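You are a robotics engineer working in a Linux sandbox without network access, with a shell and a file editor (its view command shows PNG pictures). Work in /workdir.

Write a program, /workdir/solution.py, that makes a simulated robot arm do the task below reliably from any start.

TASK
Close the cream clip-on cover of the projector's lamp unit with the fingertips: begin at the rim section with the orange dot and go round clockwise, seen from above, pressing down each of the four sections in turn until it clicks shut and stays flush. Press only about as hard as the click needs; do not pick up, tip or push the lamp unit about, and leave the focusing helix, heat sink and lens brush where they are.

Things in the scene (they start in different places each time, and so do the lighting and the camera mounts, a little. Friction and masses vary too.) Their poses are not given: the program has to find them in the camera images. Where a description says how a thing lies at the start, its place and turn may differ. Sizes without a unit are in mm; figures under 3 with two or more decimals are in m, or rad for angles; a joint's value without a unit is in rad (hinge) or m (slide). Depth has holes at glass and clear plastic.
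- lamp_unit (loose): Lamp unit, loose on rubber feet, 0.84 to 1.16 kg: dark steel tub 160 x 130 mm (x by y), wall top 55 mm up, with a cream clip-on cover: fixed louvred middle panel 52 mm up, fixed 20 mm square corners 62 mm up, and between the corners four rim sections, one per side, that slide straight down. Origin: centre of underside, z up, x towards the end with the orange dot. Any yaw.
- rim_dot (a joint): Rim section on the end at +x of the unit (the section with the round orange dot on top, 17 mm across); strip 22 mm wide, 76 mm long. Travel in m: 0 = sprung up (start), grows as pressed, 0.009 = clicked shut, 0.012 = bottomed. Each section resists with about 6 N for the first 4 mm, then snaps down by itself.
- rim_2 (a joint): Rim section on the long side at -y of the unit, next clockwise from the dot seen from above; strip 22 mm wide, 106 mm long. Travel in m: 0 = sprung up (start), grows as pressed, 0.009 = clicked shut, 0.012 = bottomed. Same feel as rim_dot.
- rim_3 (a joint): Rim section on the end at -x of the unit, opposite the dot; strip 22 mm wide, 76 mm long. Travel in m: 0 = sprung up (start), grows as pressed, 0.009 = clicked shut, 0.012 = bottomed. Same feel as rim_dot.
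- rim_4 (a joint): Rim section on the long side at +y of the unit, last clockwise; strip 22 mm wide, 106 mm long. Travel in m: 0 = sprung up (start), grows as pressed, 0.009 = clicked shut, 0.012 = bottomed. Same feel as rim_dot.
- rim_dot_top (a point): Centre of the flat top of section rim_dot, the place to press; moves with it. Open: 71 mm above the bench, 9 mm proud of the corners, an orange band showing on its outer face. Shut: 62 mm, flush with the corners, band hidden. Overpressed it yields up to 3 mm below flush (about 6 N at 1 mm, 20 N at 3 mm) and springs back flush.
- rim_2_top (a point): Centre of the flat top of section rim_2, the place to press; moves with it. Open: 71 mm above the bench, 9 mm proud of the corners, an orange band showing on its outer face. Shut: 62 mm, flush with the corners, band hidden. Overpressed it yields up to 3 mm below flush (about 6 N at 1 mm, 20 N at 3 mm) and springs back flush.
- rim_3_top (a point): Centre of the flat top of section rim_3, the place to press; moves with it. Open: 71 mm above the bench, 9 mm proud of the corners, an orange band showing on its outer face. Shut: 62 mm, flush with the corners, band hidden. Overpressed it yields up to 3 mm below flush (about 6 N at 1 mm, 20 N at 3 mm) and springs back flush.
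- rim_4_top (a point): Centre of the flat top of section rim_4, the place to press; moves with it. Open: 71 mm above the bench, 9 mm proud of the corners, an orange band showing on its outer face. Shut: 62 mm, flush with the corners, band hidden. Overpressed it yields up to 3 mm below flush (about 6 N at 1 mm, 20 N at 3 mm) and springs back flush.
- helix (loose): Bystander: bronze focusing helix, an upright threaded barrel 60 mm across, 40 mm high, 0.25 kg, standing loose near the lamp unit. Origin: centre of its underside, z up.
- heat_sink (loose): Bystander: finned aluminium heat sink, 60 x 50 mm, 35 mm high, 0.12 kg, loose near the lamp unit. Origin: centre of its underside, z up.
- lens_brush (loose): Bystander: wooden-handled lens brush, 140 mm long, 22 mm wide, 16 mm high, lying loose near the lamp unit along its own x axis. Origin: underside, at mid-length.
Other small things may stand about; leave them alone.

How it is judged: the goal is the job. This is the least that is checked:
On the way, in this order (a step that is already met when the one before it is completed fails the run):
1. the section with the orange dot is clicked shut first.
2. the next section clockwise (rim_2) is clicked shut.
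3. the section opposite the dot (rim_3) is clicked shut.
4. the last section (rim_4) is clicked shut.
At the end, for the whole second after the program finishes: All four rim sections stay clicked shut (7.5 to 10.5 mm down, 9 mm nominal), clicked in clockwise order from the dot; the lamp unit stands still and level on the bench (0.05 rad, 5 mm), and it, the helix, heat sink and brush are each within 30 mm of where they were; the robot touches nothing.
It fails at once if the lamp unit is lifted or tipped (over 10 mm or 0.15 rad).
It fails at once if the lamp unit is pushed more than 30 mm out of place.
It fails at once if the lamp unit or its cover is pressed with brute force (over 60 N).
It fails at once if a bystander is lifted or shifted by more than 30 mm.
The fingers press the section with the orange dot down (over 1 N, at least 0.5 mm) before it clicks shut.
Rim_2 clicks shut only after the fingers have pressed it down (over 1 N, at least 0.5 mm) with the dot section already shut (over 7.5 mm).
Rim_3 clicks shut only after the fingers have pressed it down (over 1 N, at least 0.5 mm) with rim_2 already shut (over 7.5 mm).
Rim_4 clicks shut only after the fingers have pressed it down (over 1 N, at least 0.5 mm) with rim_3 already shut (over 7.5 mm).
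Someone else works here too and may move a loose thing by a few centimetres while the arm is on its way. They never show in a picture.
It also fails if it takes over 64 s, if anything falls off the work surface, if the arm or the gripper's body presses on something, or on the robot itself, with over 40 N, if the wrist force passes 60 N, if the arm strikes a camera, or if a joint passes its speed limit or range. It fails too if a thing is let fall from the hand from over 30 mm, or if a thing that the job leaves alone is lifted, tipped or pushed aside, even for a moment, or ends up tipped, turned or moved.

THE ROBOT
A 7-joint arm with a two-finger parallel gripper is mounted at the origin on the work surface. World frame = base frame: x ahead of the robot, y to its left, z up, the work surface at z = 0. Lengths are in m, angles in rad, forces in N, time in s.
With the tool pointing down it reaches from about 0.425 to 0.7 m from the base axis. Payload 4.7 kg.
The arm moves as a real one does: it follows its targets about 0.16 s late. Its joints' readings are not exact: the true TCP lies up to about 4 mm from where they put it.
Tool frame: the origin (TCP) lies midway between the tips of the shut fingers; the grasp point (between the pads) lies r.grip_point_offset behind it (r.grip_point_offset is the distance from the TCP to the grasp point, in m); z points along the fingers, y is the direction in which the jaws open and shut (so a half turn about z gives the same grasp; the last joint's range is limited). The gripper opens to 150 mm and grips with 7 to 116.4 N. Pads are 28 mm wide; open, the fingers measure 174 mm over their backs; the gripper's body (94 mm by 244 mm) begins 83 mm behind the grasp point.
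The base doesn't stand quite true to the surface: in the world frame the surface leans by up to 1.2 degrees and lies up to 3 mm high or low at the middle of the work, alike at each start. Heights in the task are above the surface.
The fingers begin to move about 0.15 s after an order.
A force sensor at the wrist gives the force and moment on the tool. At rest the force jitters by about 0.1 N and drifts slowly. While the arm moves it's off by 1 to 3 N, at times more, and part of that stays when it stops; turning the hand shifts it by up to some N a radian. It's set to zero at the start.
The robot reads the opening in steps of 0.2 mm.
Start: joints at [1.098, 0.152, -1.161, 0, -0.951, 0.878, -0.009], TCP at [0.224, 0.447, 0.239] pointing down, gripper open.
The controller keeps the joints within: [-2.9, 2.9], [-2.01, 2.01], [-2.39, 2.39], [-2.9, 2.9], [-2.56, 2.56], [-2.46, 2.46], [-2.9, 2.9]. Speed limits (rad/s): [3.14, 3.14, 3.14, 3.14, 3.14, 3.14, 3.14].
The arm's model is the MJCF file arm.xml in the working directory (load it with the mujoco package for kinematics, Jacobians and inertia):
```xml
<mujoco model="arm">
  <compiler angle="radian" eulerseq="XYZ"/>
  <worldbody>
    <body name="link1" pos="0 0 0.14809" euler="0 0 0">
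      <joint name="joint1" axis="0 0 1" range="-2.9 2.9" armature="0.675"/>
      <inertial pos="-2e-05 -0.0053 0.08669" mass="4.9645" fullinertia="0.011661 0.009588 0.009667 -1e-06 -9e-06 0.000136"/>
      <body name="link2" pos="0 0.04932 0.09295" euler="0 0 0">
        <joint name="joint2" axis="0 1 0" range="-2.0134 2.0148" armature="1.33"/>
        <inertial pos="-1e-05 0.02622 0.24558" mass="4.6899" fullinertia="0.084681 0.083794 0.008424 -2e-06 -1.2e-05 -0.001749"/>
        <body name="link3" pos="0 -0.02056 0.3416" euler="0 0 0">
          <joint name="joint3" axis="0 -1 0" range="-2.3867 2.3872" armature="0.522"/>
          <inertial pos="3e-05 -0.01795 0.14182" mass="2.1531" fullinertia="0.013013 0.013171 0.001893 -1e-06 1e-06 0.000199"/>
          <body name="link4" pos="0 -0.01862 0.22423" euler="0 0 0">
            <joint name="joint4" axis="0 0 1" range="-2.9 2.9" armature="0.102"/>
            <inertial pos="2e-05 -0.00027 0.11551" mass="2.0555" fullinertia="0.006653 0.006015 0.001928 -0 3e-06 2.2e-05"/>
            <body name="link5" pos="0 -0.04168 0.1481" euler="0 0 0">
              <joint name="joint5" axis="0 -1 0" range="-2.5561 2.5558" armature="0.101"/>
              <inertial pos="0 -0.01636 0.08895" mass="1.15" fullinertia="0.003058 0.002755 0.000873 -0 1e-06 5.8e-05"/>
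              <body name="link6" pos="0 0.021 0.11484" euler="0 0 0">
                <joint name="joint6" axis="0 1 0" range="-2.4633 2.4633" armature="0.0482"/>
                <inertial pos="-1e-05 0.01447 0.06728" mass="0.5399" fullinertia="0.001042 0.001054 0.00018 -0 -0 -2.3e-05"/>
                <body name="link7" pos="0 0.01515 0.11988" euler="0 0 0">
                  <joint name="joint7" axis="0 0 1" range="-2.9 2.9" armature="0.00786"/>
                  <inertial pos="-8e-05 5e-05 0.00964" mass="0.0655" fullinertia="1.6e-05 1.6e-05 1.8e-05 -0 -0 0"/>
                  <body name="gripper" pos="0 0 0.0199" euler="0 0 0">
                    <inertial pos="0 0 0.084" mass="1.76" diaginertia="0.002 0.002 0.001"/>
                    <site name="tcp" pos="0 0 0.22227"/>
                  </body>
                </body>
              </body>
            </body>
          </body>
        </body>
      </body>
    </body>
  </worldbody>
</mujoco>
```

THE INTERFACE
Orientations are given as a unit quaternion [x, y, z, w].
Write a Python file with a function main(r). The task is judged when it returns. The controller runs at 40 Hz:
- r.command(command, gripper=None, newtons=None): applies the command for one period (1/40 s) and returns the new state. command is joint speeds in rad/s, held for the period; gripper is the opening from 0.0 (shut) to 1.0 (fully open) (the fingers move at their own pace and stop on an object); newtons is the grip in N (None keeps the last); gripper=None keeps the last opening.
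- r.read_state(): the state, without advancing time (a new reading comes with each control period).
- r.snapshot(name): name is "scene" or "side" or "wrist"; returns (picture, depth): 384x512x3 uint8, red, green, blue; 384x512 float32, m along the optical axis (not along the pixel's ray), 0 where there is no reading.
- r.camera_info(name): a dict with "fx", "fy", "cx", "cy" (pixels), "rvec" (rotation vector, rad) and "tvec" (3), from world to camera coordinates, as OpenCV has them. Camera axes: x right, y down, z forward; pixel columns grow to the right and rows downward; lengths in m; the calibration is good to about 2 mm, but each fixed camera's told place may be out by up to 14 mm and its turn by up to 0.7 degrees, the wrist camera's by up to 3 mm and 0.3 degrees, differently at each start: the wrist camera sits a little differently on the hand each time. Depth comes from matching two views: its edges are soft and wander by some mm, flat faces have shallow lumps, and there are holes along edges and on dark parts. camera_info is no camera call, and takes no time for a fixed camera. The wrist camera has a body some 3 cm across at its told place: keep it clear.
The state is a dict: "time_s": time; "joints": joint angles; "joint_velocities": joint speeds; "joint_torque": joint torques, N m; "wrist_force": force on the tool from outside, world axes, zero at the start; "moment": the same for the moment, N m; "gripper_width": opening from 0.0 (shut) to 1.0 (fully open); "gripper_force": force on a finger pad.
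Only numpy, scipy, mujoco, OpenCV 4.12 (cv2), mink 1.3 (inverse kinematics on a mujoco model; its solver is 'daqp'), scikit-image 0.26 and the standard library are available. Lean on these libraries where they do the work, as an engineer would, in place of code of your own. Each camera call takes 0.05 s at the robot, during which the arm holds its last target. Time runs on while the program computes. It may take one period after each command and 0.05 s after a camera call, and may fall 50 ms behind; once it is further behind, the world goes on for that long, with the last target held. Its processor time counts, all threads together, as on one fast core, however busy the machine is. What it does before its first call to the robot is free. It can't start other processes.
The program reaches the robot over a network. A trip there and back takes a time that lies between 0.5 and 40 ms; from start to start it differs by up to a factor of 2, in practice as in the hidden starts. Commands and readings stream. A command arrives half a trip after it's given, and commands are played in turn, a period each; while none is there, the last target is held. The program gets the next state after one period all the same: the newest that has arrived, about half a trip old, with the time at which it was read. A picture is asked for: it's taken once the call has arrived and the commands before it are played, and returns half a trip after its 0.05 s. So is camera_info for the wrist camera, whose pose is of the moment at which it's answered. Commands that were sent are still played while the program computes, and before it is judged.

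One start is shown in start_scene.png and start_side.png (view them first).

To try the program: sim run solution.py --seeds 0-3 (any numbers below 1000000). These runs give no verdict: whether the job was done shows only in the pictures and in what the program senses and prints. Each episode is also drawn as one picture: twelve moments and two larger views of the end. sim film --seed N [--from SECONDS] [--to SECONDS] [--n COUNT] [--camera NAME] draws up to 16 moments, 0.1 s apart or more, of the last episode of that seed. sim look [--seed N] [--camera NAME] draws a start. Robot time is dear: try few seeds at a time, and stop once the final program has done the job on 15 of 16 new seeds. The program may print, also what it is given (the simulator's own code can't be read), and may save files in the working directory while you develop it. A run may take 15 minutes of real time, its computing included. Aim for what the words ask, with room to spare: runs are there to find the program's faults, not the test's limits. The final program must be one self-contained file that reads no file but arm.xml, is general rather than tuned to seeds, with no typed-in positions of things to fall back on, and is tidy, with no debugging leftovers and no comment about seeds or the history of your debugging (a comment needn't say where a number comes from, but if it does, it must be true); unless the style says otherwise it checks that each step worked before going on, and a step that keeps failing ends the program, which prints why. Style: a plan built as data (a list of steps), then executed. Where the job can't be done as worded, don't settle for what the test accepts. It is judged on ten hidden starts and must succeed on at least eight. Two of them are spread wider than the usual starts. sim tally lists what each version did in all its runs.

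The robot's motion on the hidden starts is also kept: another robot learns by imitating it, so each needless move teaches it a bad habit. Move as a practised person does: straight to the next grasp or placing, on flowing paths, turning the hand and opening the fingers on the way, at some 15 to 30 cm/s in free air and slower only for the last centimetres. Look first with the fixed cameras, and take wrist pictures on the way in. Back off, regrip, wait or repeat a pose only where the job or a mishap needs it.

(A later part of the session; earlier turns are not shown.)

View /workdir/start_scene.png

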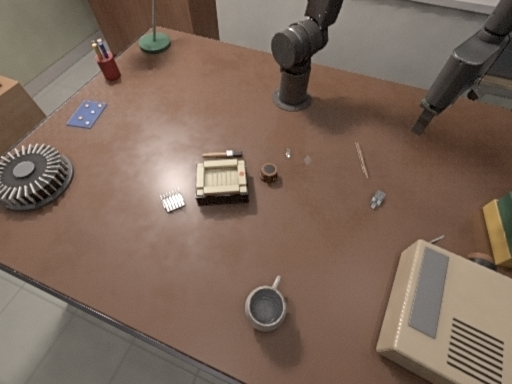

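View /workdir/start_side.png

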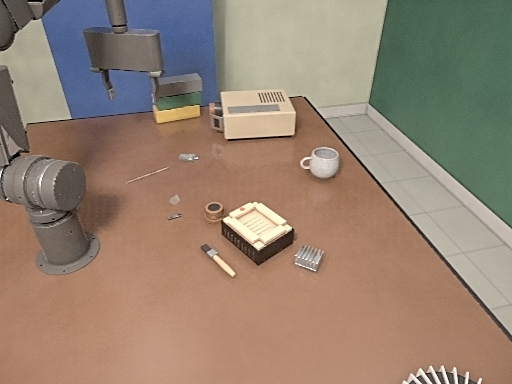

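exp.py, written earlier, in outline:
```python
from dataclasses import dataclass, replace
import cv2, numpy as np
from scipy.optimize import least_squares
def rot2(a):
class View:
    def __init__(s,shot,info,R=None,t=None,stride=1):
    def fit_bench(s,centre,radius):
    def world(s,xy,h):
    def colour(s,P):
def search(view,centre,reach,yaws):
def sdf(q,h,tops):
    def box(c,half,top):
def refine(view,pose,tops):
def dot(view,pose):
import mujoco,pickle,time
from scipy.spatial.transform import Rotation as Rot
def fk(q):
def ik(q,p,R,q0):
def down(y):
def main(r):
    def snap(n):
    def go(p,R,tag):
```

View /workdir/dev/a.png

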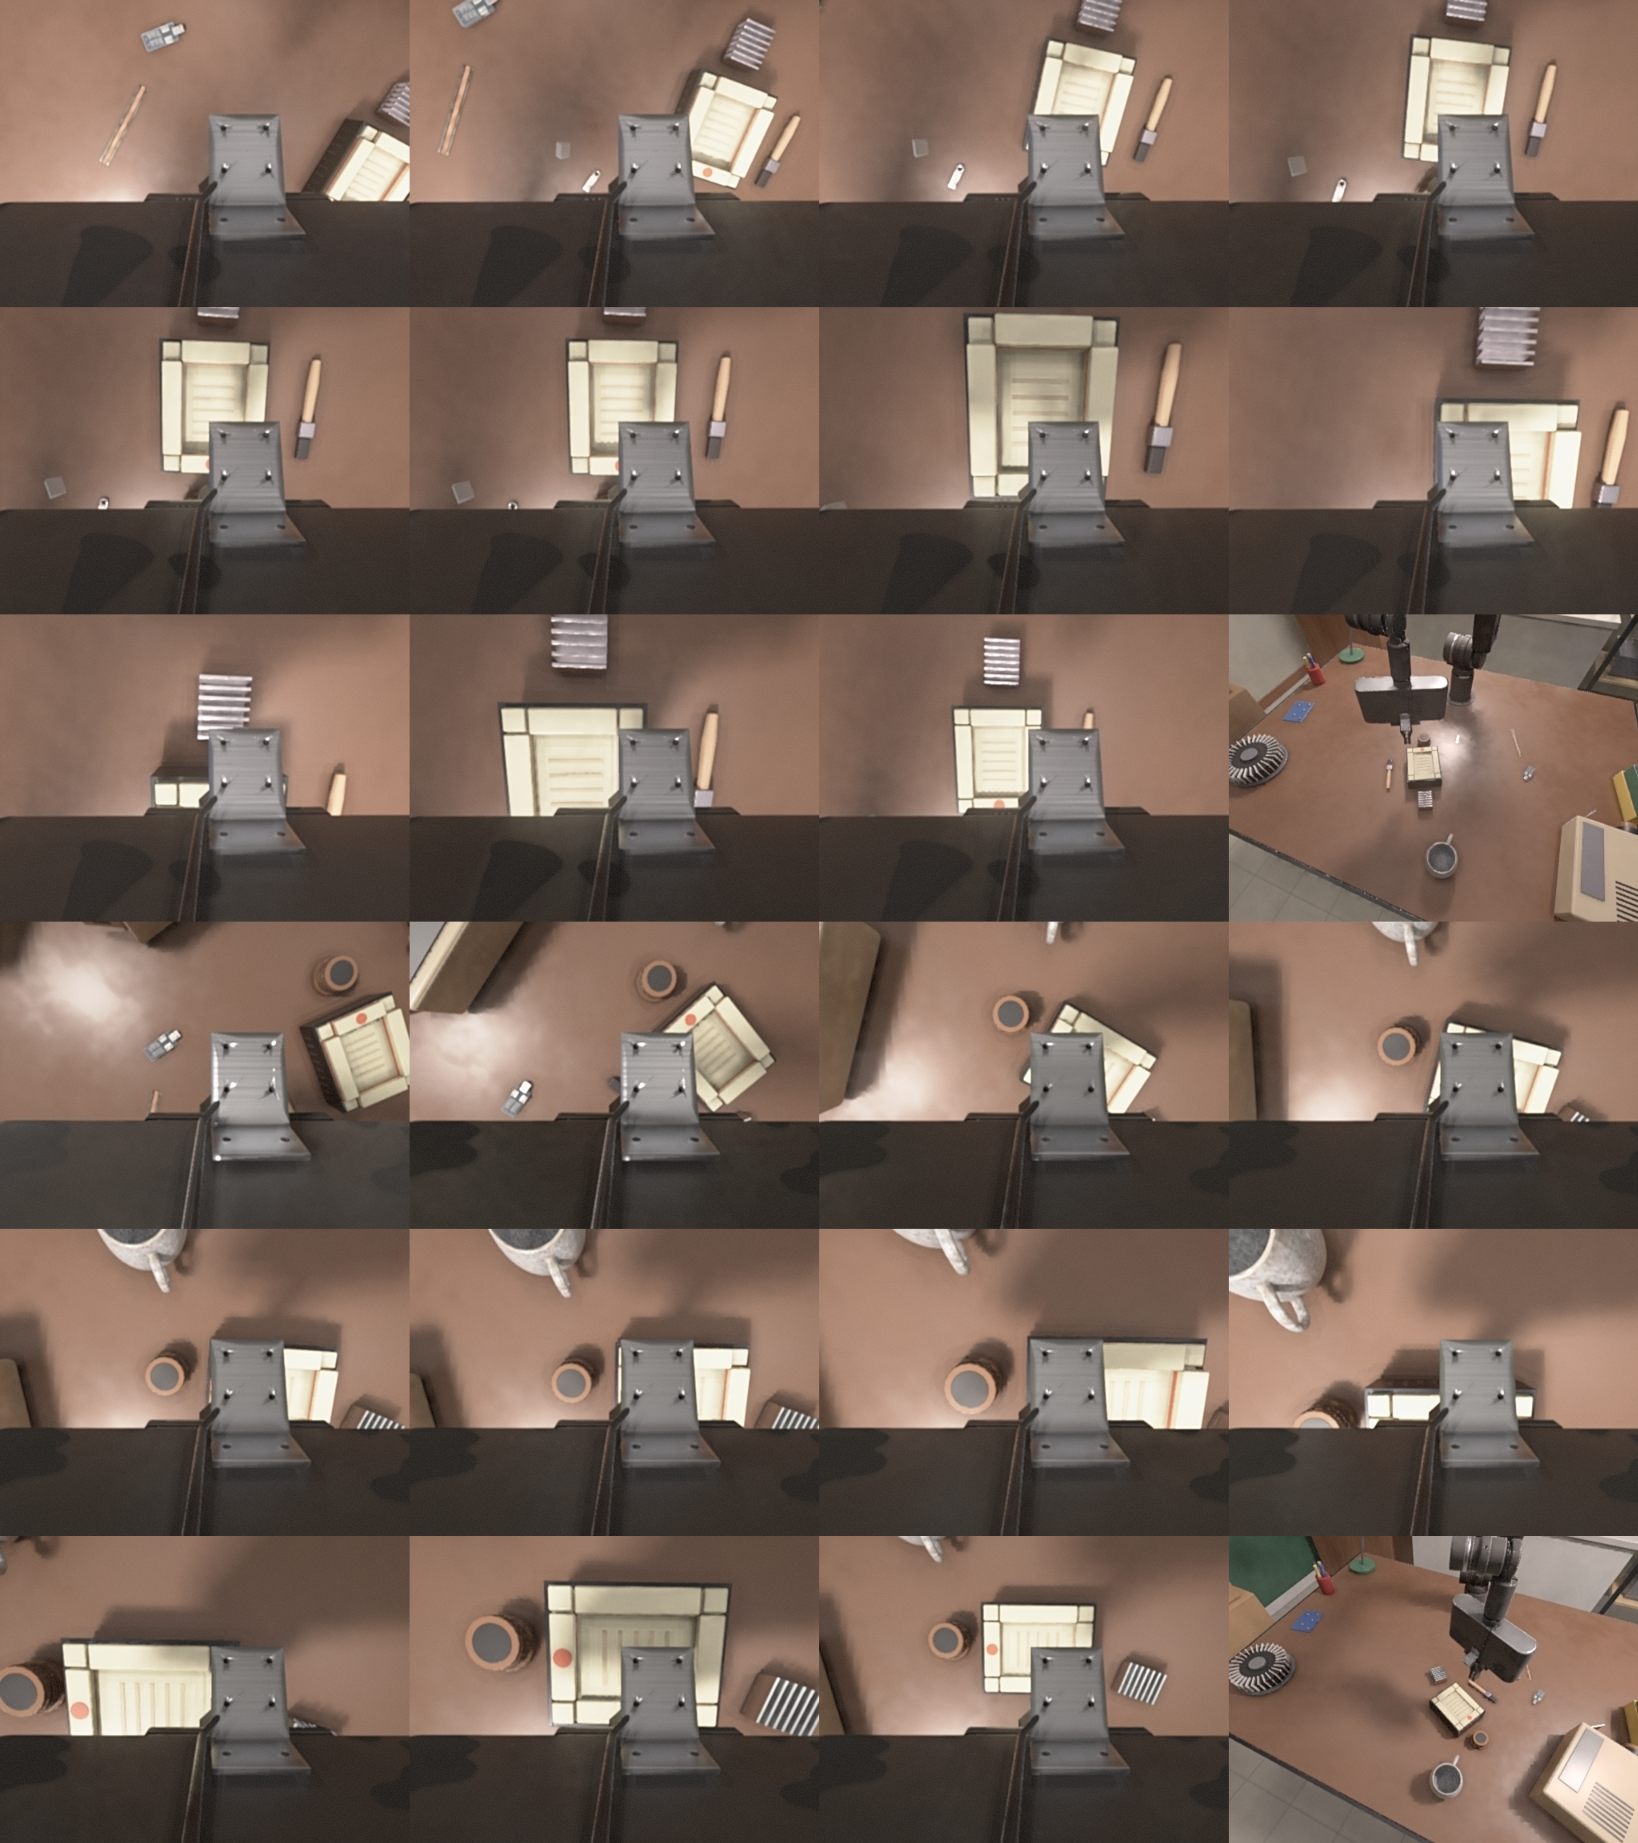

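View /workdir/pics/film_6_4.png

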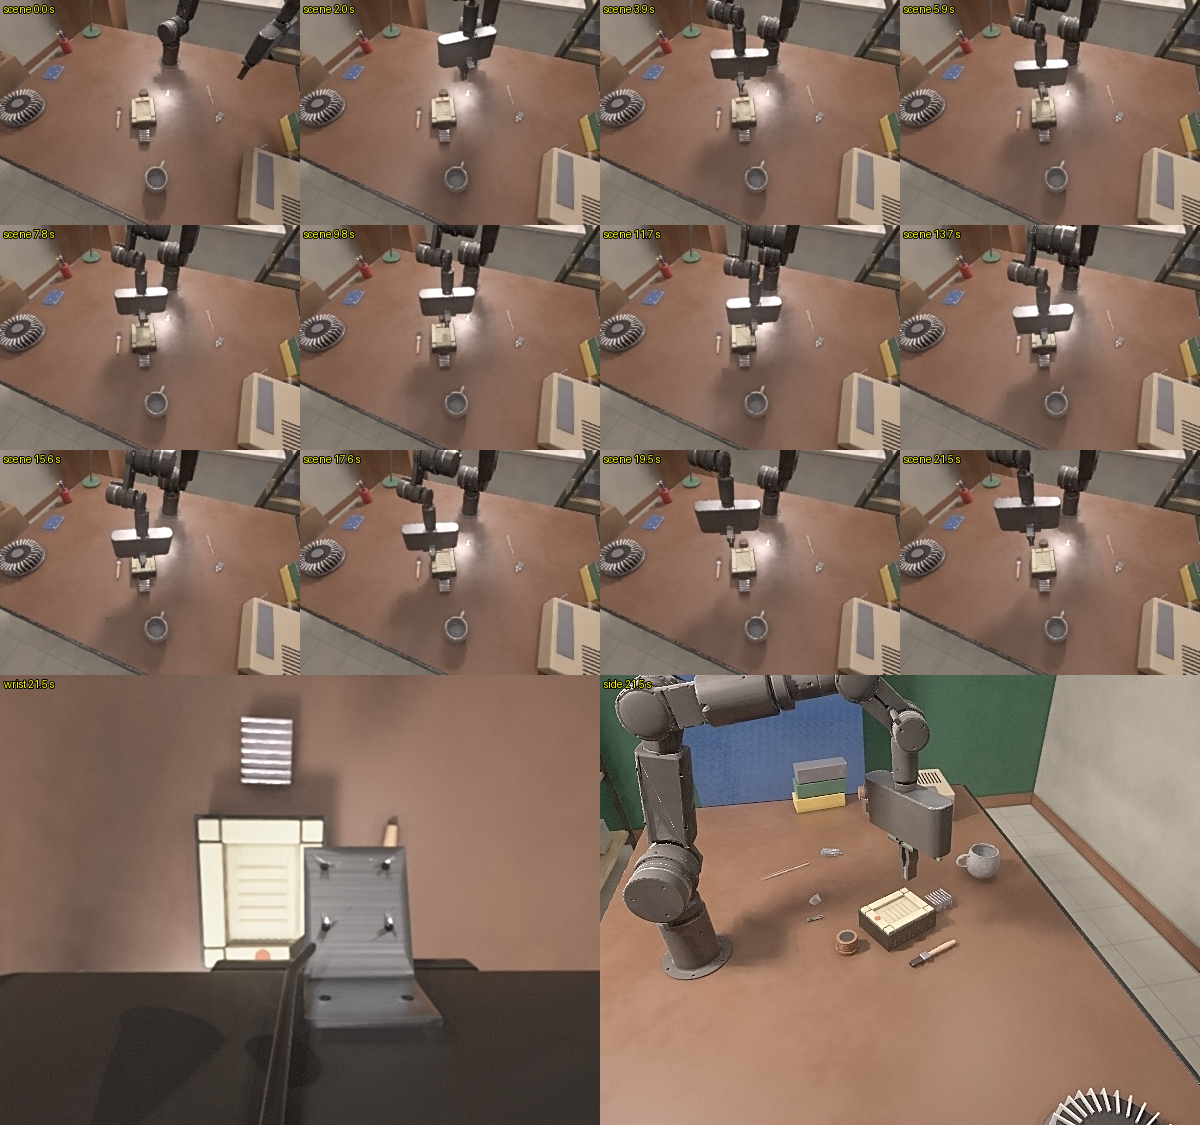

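```bash
cd /workdir; cat > dev/t3.py <<'E'
import pickle,glob,sys
sys.path.insert(0,'.')
from exp import *
np.set_printoptions(suppress=True,linewidth=200,precision=4)
nom=np.array([1.098, 0.152, -1.161, 0, -0.951, 0.878, -0.009])
for f in sorted(glob.glob('dev/e_*.pkl')):
    d=pickle.load(open(f,'rb'));L=d['L'];I=d['infos']
    print('start-nom',L[0][1]-nom)
    for i in (0,140,240,420,len(L)-1):print(i,L[i][0]['joints']-L[i][1]+L[0][1]-nom)
    sts=sorted([l[0] for l in L]+[s['b'] for s in d['S']],key=lambda s:s['time_s'])
    T=np.array([s['time_s'] for s in sts]);Q=np.array([s['joints'] for s in sts])
    qat=lambda t:np.array([np.interp(t,T,Q[:,j]) for j in range(7)])
    def he(info,q):
        p,R=fk(q);Rc=cv2.Rodrigues(info['rvec'])[0].T;return R.T@Rc,R.T@(-Rc@info['tvec']-p)
    Rh,th=he(I['wrist'],I['ws']['joints']);print(th,Rot.from_matrix(Rh).as_rotvec())
    k=0
    for s in d['S']:
        if 'info' in s:a,b=he(s['info'],s['b']['joints']);print('he',b,Rot.from_matrix(a).as_rotvec())
    for s in d['S']:
        tag=L[s['i']-1][2];k+=tag=='dwell';tops=[FLUSH]*k+[OPEN]*(4-k)
        for dt in ((0,-.025,-.05) if tag=='app' else (0,)):
            if s['n']=='wrist':
                p,R=fk(qat(s['b']['time_s']+dt));V=View(s['shot'],I['wrist'],R@Rh,p+R@th,3);V.cloud=V.cloud[V.cloud[:,2]<.12];V.fit_bench(d['x'][:2],.3)
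            else:V=View(s['shot'],I[s['n']]);V.fit_bench(d['x'][:2],.3)
            p,sc=search(V,d['x'][:2],.07,d['x'][2]+np.arange(-4,5)*.1);x,inl,N=refine(V,p,tops)
            q=(V.pts[:,:2]-x[:2])@rot2(x[2]);hs=[]
            for c,h in (([.065,0],[.006,.03]),([0,-.05],[.045,.006]),([-.065,0],[.006,.03]),([0,.05],[.045,.006]),([0,0],[.045,.03])):
                mk=(abs(q-c)<h).all(1)&(V.pts[:,2]<.085)&(V.pts[:,2]>.04);hs.append('%.1f(%d)'%(1e3*np.median(V.pts[mk,2]),mk.sum()) if mk.any() else '-')
            print(s['n'],tag,dt,x,round(sc,2),round(inl,2),N,V.bench,'z',V.world(d['x'][:2],0)[2].round(4),*hs)
E
python dev/t3.py
```

```text
start-nom [ 0.0052  0.0071 -0.0106  0.0044 -0.0053 -0.0035 -0.0016]
0 [ 0.0052  0.0071 -0.0106  0.0044 -0.0053 -0.0035 -0.0016]
140 [-0.0002 -0.0003  0.0004 -0.0002 -0.0001  0.0002 -0.0002]
240 [-0.0002 -0.0016  0.0026 -0.0002 -0.0014  0.0024 -0.0002]
420 [ 0.0006 -0.0043  0.0069  0.0012 -0.0032  0.0074 -0.0002]
747 [-0.0003 -0.0004 -0.0005 -0.0007 -0.0001 -0.0001 -0.0001]
[-0.0702  0.0133 -0.2022] [-0.1741  0.174  -1.5639]
he [-0.0702  0.0133 -0.2022] [-0.1741  0.174  -1.5639]
scene init 0 [0.5017 0.0036 3.6138 0.001 ] 0.79 0.9 873 [-0.0208  0.0141  0.0172] z 0.0067 69.0(26) 68.4(88) 72.5(68) 72.1(86) 53.6(428)
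side init 0 [0.5026 0.0009 3.5995 0.0002] 0.64 0.82 843 [-0.0201  0.0183  0.0064] z -0.0037 72.1(62) 67.8(58) 65.3(27) 69.5(90) 53.1(283)
wrist app 0 [ 0.5117 -0.0147  3.5942 -0.0003] 0.53 0.97 872 [-0.0225  0.0093  0.0053] z -0.0061 - 70.4(66) 70.6(40) 70.0(16) 51.9(236)
wrist app -0.025 [ 0.5095 -0.005   3.6009 -0.0003] 0.51 0.97 872 [-0.023   0.009   0.0062] z -0.0054 - 70.4(66) 70.6(40) 70.0(16) 51.8(236)
wrist app -0.05 [ 0.5069  0.0047  3.6092 -0.0003] 0.51 0.97 872 [-0.0233  0.0087  0.0071] z -0.0047 - 70.4(66) 70.6(40) 70.0(16) 51.8(236)
wrist app 0 [ 0.5108 -0.0099  3.5845 -0.0001] 0.75 0.98 1247 [-0.0228  0.0128  0.0038] z -0.0077 71.2(41) 70.8(50) 70.6(58) 70.4(77) 52.1(356)
wrist app -0.025 [ 0.5087 -0.0022  3.5914 -0.0001] 0.75 0.98 1248 [-0.0231  0.0127  0.0052] z -0.0065 71.2(42) 70.8(50) 70.6(57) 70.4(76) 52.1(356)
wrist app -0.05 [ 0.5064  0.0054  3.6014 -0.0001] 0.75 0.98 1248 [-0.0233  0.0126  0.0065] z -0.0053 71.2(41) 70.8(50) 70.6(58) 70.4(77) 52.1(356)
wrist app 0 [ 0.5091 -0.0065  3.589  -0.0002] 0.57 0.99 1174 [-0.0229  0.014   0.0032] z -0.0084 - 70.7(76) 70.8(80) 70.7(98) 52.0(279)
wrist app -0.025 [ 0.5075 -0.0013  3.5981 -0.0002] 0.56 0.99 1174 [-0.0232  0.0138  0.0049] z -0.0068 - 70.7(76) 70.8(80) 70.7(98) 52.0(279)
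wrist app -0.05 [ 0.5058  0.0037  3.6074 -0.0002] 0.57 0.99 1174 [-0.0235  0.0135  0.0067] z -0.0052 - 70.7(76) 70.8(80) 70.7(98) 52.0(279)
wrist app 0 [ 0.5073 -0.0009  3.5958 -0.0002] 0.63 0.99 753 [-0.0237  0.0151  0.0032] z -0.0088 70.8(13) 70.6(127) 70.7(93) 70.7(66) 52.0(363)
wrist app -0.025 [ 0.5068  0.0013  3.6039 -0.0002] 0.63 0.99 753 [-0.0234  0.0148  0.0048] z -0.007 70.8(13) 70.6(127) 70.7(91) 70.7(66) 52.0(364)
wrist app -0.05 [ 0.5061  0.0034  3.6104 -0.0002] 0.63 0.99 753 [-0.0231  0.0146  0.0064] z -0.0052 70.8(13) 70.6(127) 70.7(93) 70.7(66) 52.0(364)
wrist app 0 [ 0.5063  0.0026  3.5979 -0.0002] 0.69 0.99 937 [-0.0229  0.0148  0.0046] z -0.007 70.6(32) 70.6(164) 70.6(111) 70.5(88) 52.0(485)
wrist app -0.025 [ 0.5062  0.0028  3.6006 -0.0002] 0.69 0.99 937 [-0.0229  0.0147  0.0055] z -0.0061 70.6(32) 70.6(164) 70.6(111) 70.5(88) 52.0(485)
wrist app -0.05 [ 0.506   0.0031  3.6033 -0.0002] 0.68 0.99 937 [-0.023   0.0146  0.0064] z -0.0052 70.6(32) 70.6(164) 70.6(111) 70.5(88) 52.0(485)
wrist hold 0 [ 0.5064  0.0029  3.6046 -0.0002] 0.68 0.99 981 [-0.0236  0.0144  0.0065] z -0.0053 70.5(34) 70.7(154) 70.9(115) 70.6(87) 52.0(521)
scene hold 0 [0.5027 0.0029 3.6065 0.0005] 0.8 0.91 878 [-0.0214  0.0138  0.0177] z 0.0069 66.5(29) 69.7(86) 71.3(70) 70.3(91) 53.4(429)
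wrist dwell 0 [ 0.5061  0.0027  3.6171 -0.0003] 0.66 0.99 1194 [-0.0234  0.0144  0.0061] z -0.0057 59.8(31) 70.5(287) 70.6(231) 70.6(199) 51.9(823)
wrist dwell 0 [ 0.5062  0.0041  3.5955 -0.0002] 0.26 0.98 1398 [-0.0237  0.0135  0.0063] z -0.0057 - - 70.7(162) 70.6(150) 52.1(202)
wrist dwell 0 [ 0.5092  0.0006  3.6344 -0.0006] 0.04 0.99 301 [-0.0234  0.014   0.0063] z -0.0055 - - 61.1(34) - -
wrist dwell 0 [ 0.5069  0.0021  3.6104 -0.0002] 0.45 0.99 1108 [-0.0235  0.0147  0.0064] z -0.0055 - 61.5(166) 61.5(174) - 52.0(702)
wrist hold 0 [ 0.5071  0.0025  3.6145 -0.0002] 0.7 0.99 1263 [-0.0236  0.0147  0.0071] z -0.0048 62.0(18) 61.6(96) 61.5(72) - 51.9(426)
scene hold 0 [0.5025 0.0034 3.6263 0.0004] 0.86 0.94 870 [-0.0212  0.0132  0.0176] z 0.0069 60.4(33) 61.1(89) 61.4(68) 62.8(90) 53.1(447)
side hold 0 [ 0.5017 -0.0009  3.6032 -0.0003] 0.7 0.88 807 [-0.0205  0.0184  0.007 ] z -0.0033 62.4(61) 58.8(49) 58.2(24) 61.1(89) 51.7(353)
start-nom [ 0.0052  0.0071 -0.0106  0.0044 -0.0053 -0.0035 -0.0016]
0 [ 0.0052  0.0071 -0.0106  0.0044 -0.0053 -0.0035 -0.0016]
140 [-0.0003 -0.0003  0.0005 -0.0005 -0.0001  0.0003 -0.0002]
240 [-0.0002 -0.0013  0.0027  0.0004 -0.0011  0.0025 -0.0002]
420 [ 0.0012 -0.0046  0.0067  0.0007 -0.0028  0.0077  0.0007]
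747 [ 0.0001 -0.0005 -0.0005  0.0005 -0.0001 -0.0001 -0.    ]
[-0.0702  0.0133 -0.202 ] [-0.1746  0.1744 -1.5638]
he [-0.0702  0.0133 -0.2022] [-0.1741  0.174  -1.5639]
scene init 0 [0.5682 0.1235 1.1091 0.0005] 0.84 0.93 1144 [-0.02    0.009   0.0092] z -0.001 72.1(87) 71.4(125) 69.8(53) 69.8(97) 53.1(539)
side init 0 [0.564  0.1361 1.1045 0.0021] 0.6 0.79 1297 [-0.0132  0.0202  0.007 ] z 0.0021 68.7(22) 70.2(60) 70.0(46) 63.1(38) 55.6(264)
wrist app 0 [0.5735 0.1131 1.0549 0.0001] 0.79 0.99 1428 [-0.0212  0.0108  0.0032] z -0.0074 70.9(55) 70.8(62) 70.7(41) 70.9(74) 52.2(326)
wrist app -0.025 [0.5707 0.121  1.0729 0.0001] 0.8 0.99 1431 [-0.0214  0.0104  0.0042] z -0.0066 70.9(56) 70.8(62) 70.7(40) 70.9(74) 52.2(327)
wrist app -0.05 [0.5676 0.1289 1.0927 0.    ] 0.82 0.99 1430 [-0.0218  0.0098  0.0053] z -0.0058 70.8(56) 70.8(62) 70.7(40) 70.9(74) 52.2(327)
wrist app 0 [0.5722 0.1178 1.0567 0.0002] 0.69 0.99 1200 [-0.0209  0.0122  0.0015] z -0.0087 71.3(54) 71.0(89) 71.0(50) 71.1(23) 52.2(325)
wrist app -0.025 [0.5696 0.1232 1.0787 0.0002] 0.68 0.99 1201 [-0.021   0.0118  0.0031] z -0.0073 71.3(54) 71.0(89) 71.1(50) 71.1(23) 52.3(325)
wrist app -0.05 [0.5668 0.1288 1.0987 0.0002] 0.69 0.99 1199 [-0.0212  0.0114  0.0046] z -0.0059 71.3(55) 71.0(89) 71.1(50) 71.1(23) 52.3(324)
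wrist app 0 [0.5703 0.122  1.0448 0.0002] 0.29 0.97 674 [-0.0214  0.0133  0.0002] z -0.0102 74.4(6) 71.3(89) 71.2(60) - 52.3(51)
wrist app -0.025 [0.5688 0.1248 1.0646 0.0002] 0.3 0.97 674 [-0.0216  0.0127  0.0023] z -0.0083 74.4(6) 71.3(90) 71.2(60) - 52.3(51)
wrist app -0.05 [0.5671 0.1276 1.0817 0.0002] 0.3 0.97 674 [-0.0218  0.0121  0.0043] z -0.0065 74.4(6) 71.3(88) 71.1(59) - 52.2(51)
wrist app 0 [0.5674 0.1265 1.0618 0.0002] 0.2 0.96 560 [-0.02    0.0136  0.0009] z -0.0086 71.5(3) 71.2(42) 71.0(61) - 52.7(37)
wrist app -0.025 [0.5668 0.1273 1.0785 0.0002] 0.21 0.96 560 [-0.0207  0.0131  0.0029] z -0.0071 71.5(3) 71.2(41) 71.0(61) - 52.7(37)
wrist app -0.05 [0.5662 0.1279 1.0896 0.0002] 0.2 0.96 561 [-0.0215  0.0126  0.0049] z -0.0056 71.5(3) 71.2(43) 71.0(61) - 52.7(37)
wrist app 0 [0.5657 0.1278 1.0526 0.0002] 0.21 0.96 599 [-0.0211  0.0135  0.0021] z -0.0081 - 71.2(51) 71.2(67) - 52.3(101)
wrist app -0.025 [0.5659 0.1276 1.0599 0.0002] 0.22 0.96 599 [-0.0213  0.0131  0.0033] z -0.0071 - 71.2(51) 71.2(67) - 52.3(101)
wrist app -0.05 [0.5662 0.1274 1.0665 0.0002] 0.22 0.96 598 [-0.0215  0.0128  0.0045] z -0.006 - 71.2(51) 71.2(67) - 52.3(101)
wrist hold 0 [0.5656 0.1275 1.0727 0.0003] 0.23 0.97 676 [-0.0215  0.0125  0.0047] z -0.0058 - 71.1(56) 71.3(75) - 52.4(117)
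scene hold 0 [0.5679 0.1241 1.1103 0.001 ] 0.51 0.9 906 [-0.0213  0.0086  0.0103] z -0.0007 72.7(87) 71.0(121) 70.1(57) - 53.5(431)
wrist dwell 0 [0.5659 0.1278 1.0663 0.0002] 0.29 0.98 1492 [-0.0221  0.0127  0.0052] z -0.0057 - 71.0(178) 71.0(108) - 52.3(365)
wrist dwell 0 [ 0.5661  0.1259  1.102  -0.0007] 0.07 0.97 497 [-0.0219  0.0132  0.005 ] z -0.0057 - 60.2(72) - - -
wrist dwell 0 [0.564  0.1277 1.0889 0.0001] 0.49 0.98 1126 [-0.0218  0.0135  0.0048] z -0.0058 62.0(123) 61.9(247) - - 52.3(806)
wrist dwell 0 [ 0.5656  0.1268  1.0896 -0.0001] 0.64 0.99 1102 [-0.0216  0.0127  0.0048] z -0.0058 61.8(161) 61.9(288) 61.9(169) 60.0(65) 52.2(629)
wrist hold 0 [0.5658 0.1269 1.087  0.    ] 0.63 0.99 1220 [-0.0218  0.0125  0.0049] z -0.0058 62.0(72) 61.9(104) 61.8(25) 61.7(29) 52.3(276)
scene hold 0 [0.5685 0.1233 1.115  0.0008] 0.89 0.95 1140 [-0.02    0.0089  0.0092] z -0.001 62.6(85) 62.1(124) 61.9(61) 62.0(103) 53.3(563)
side hold 0 [0.5636 0.1377 1.1021 0.003 ] 0.62 0.81 1168 [-0.0154  0.0183  0.0081] z 0.0017 58.9(18) 63.6(52) 61.5(46) 59.4(33) 56.9(291)
```

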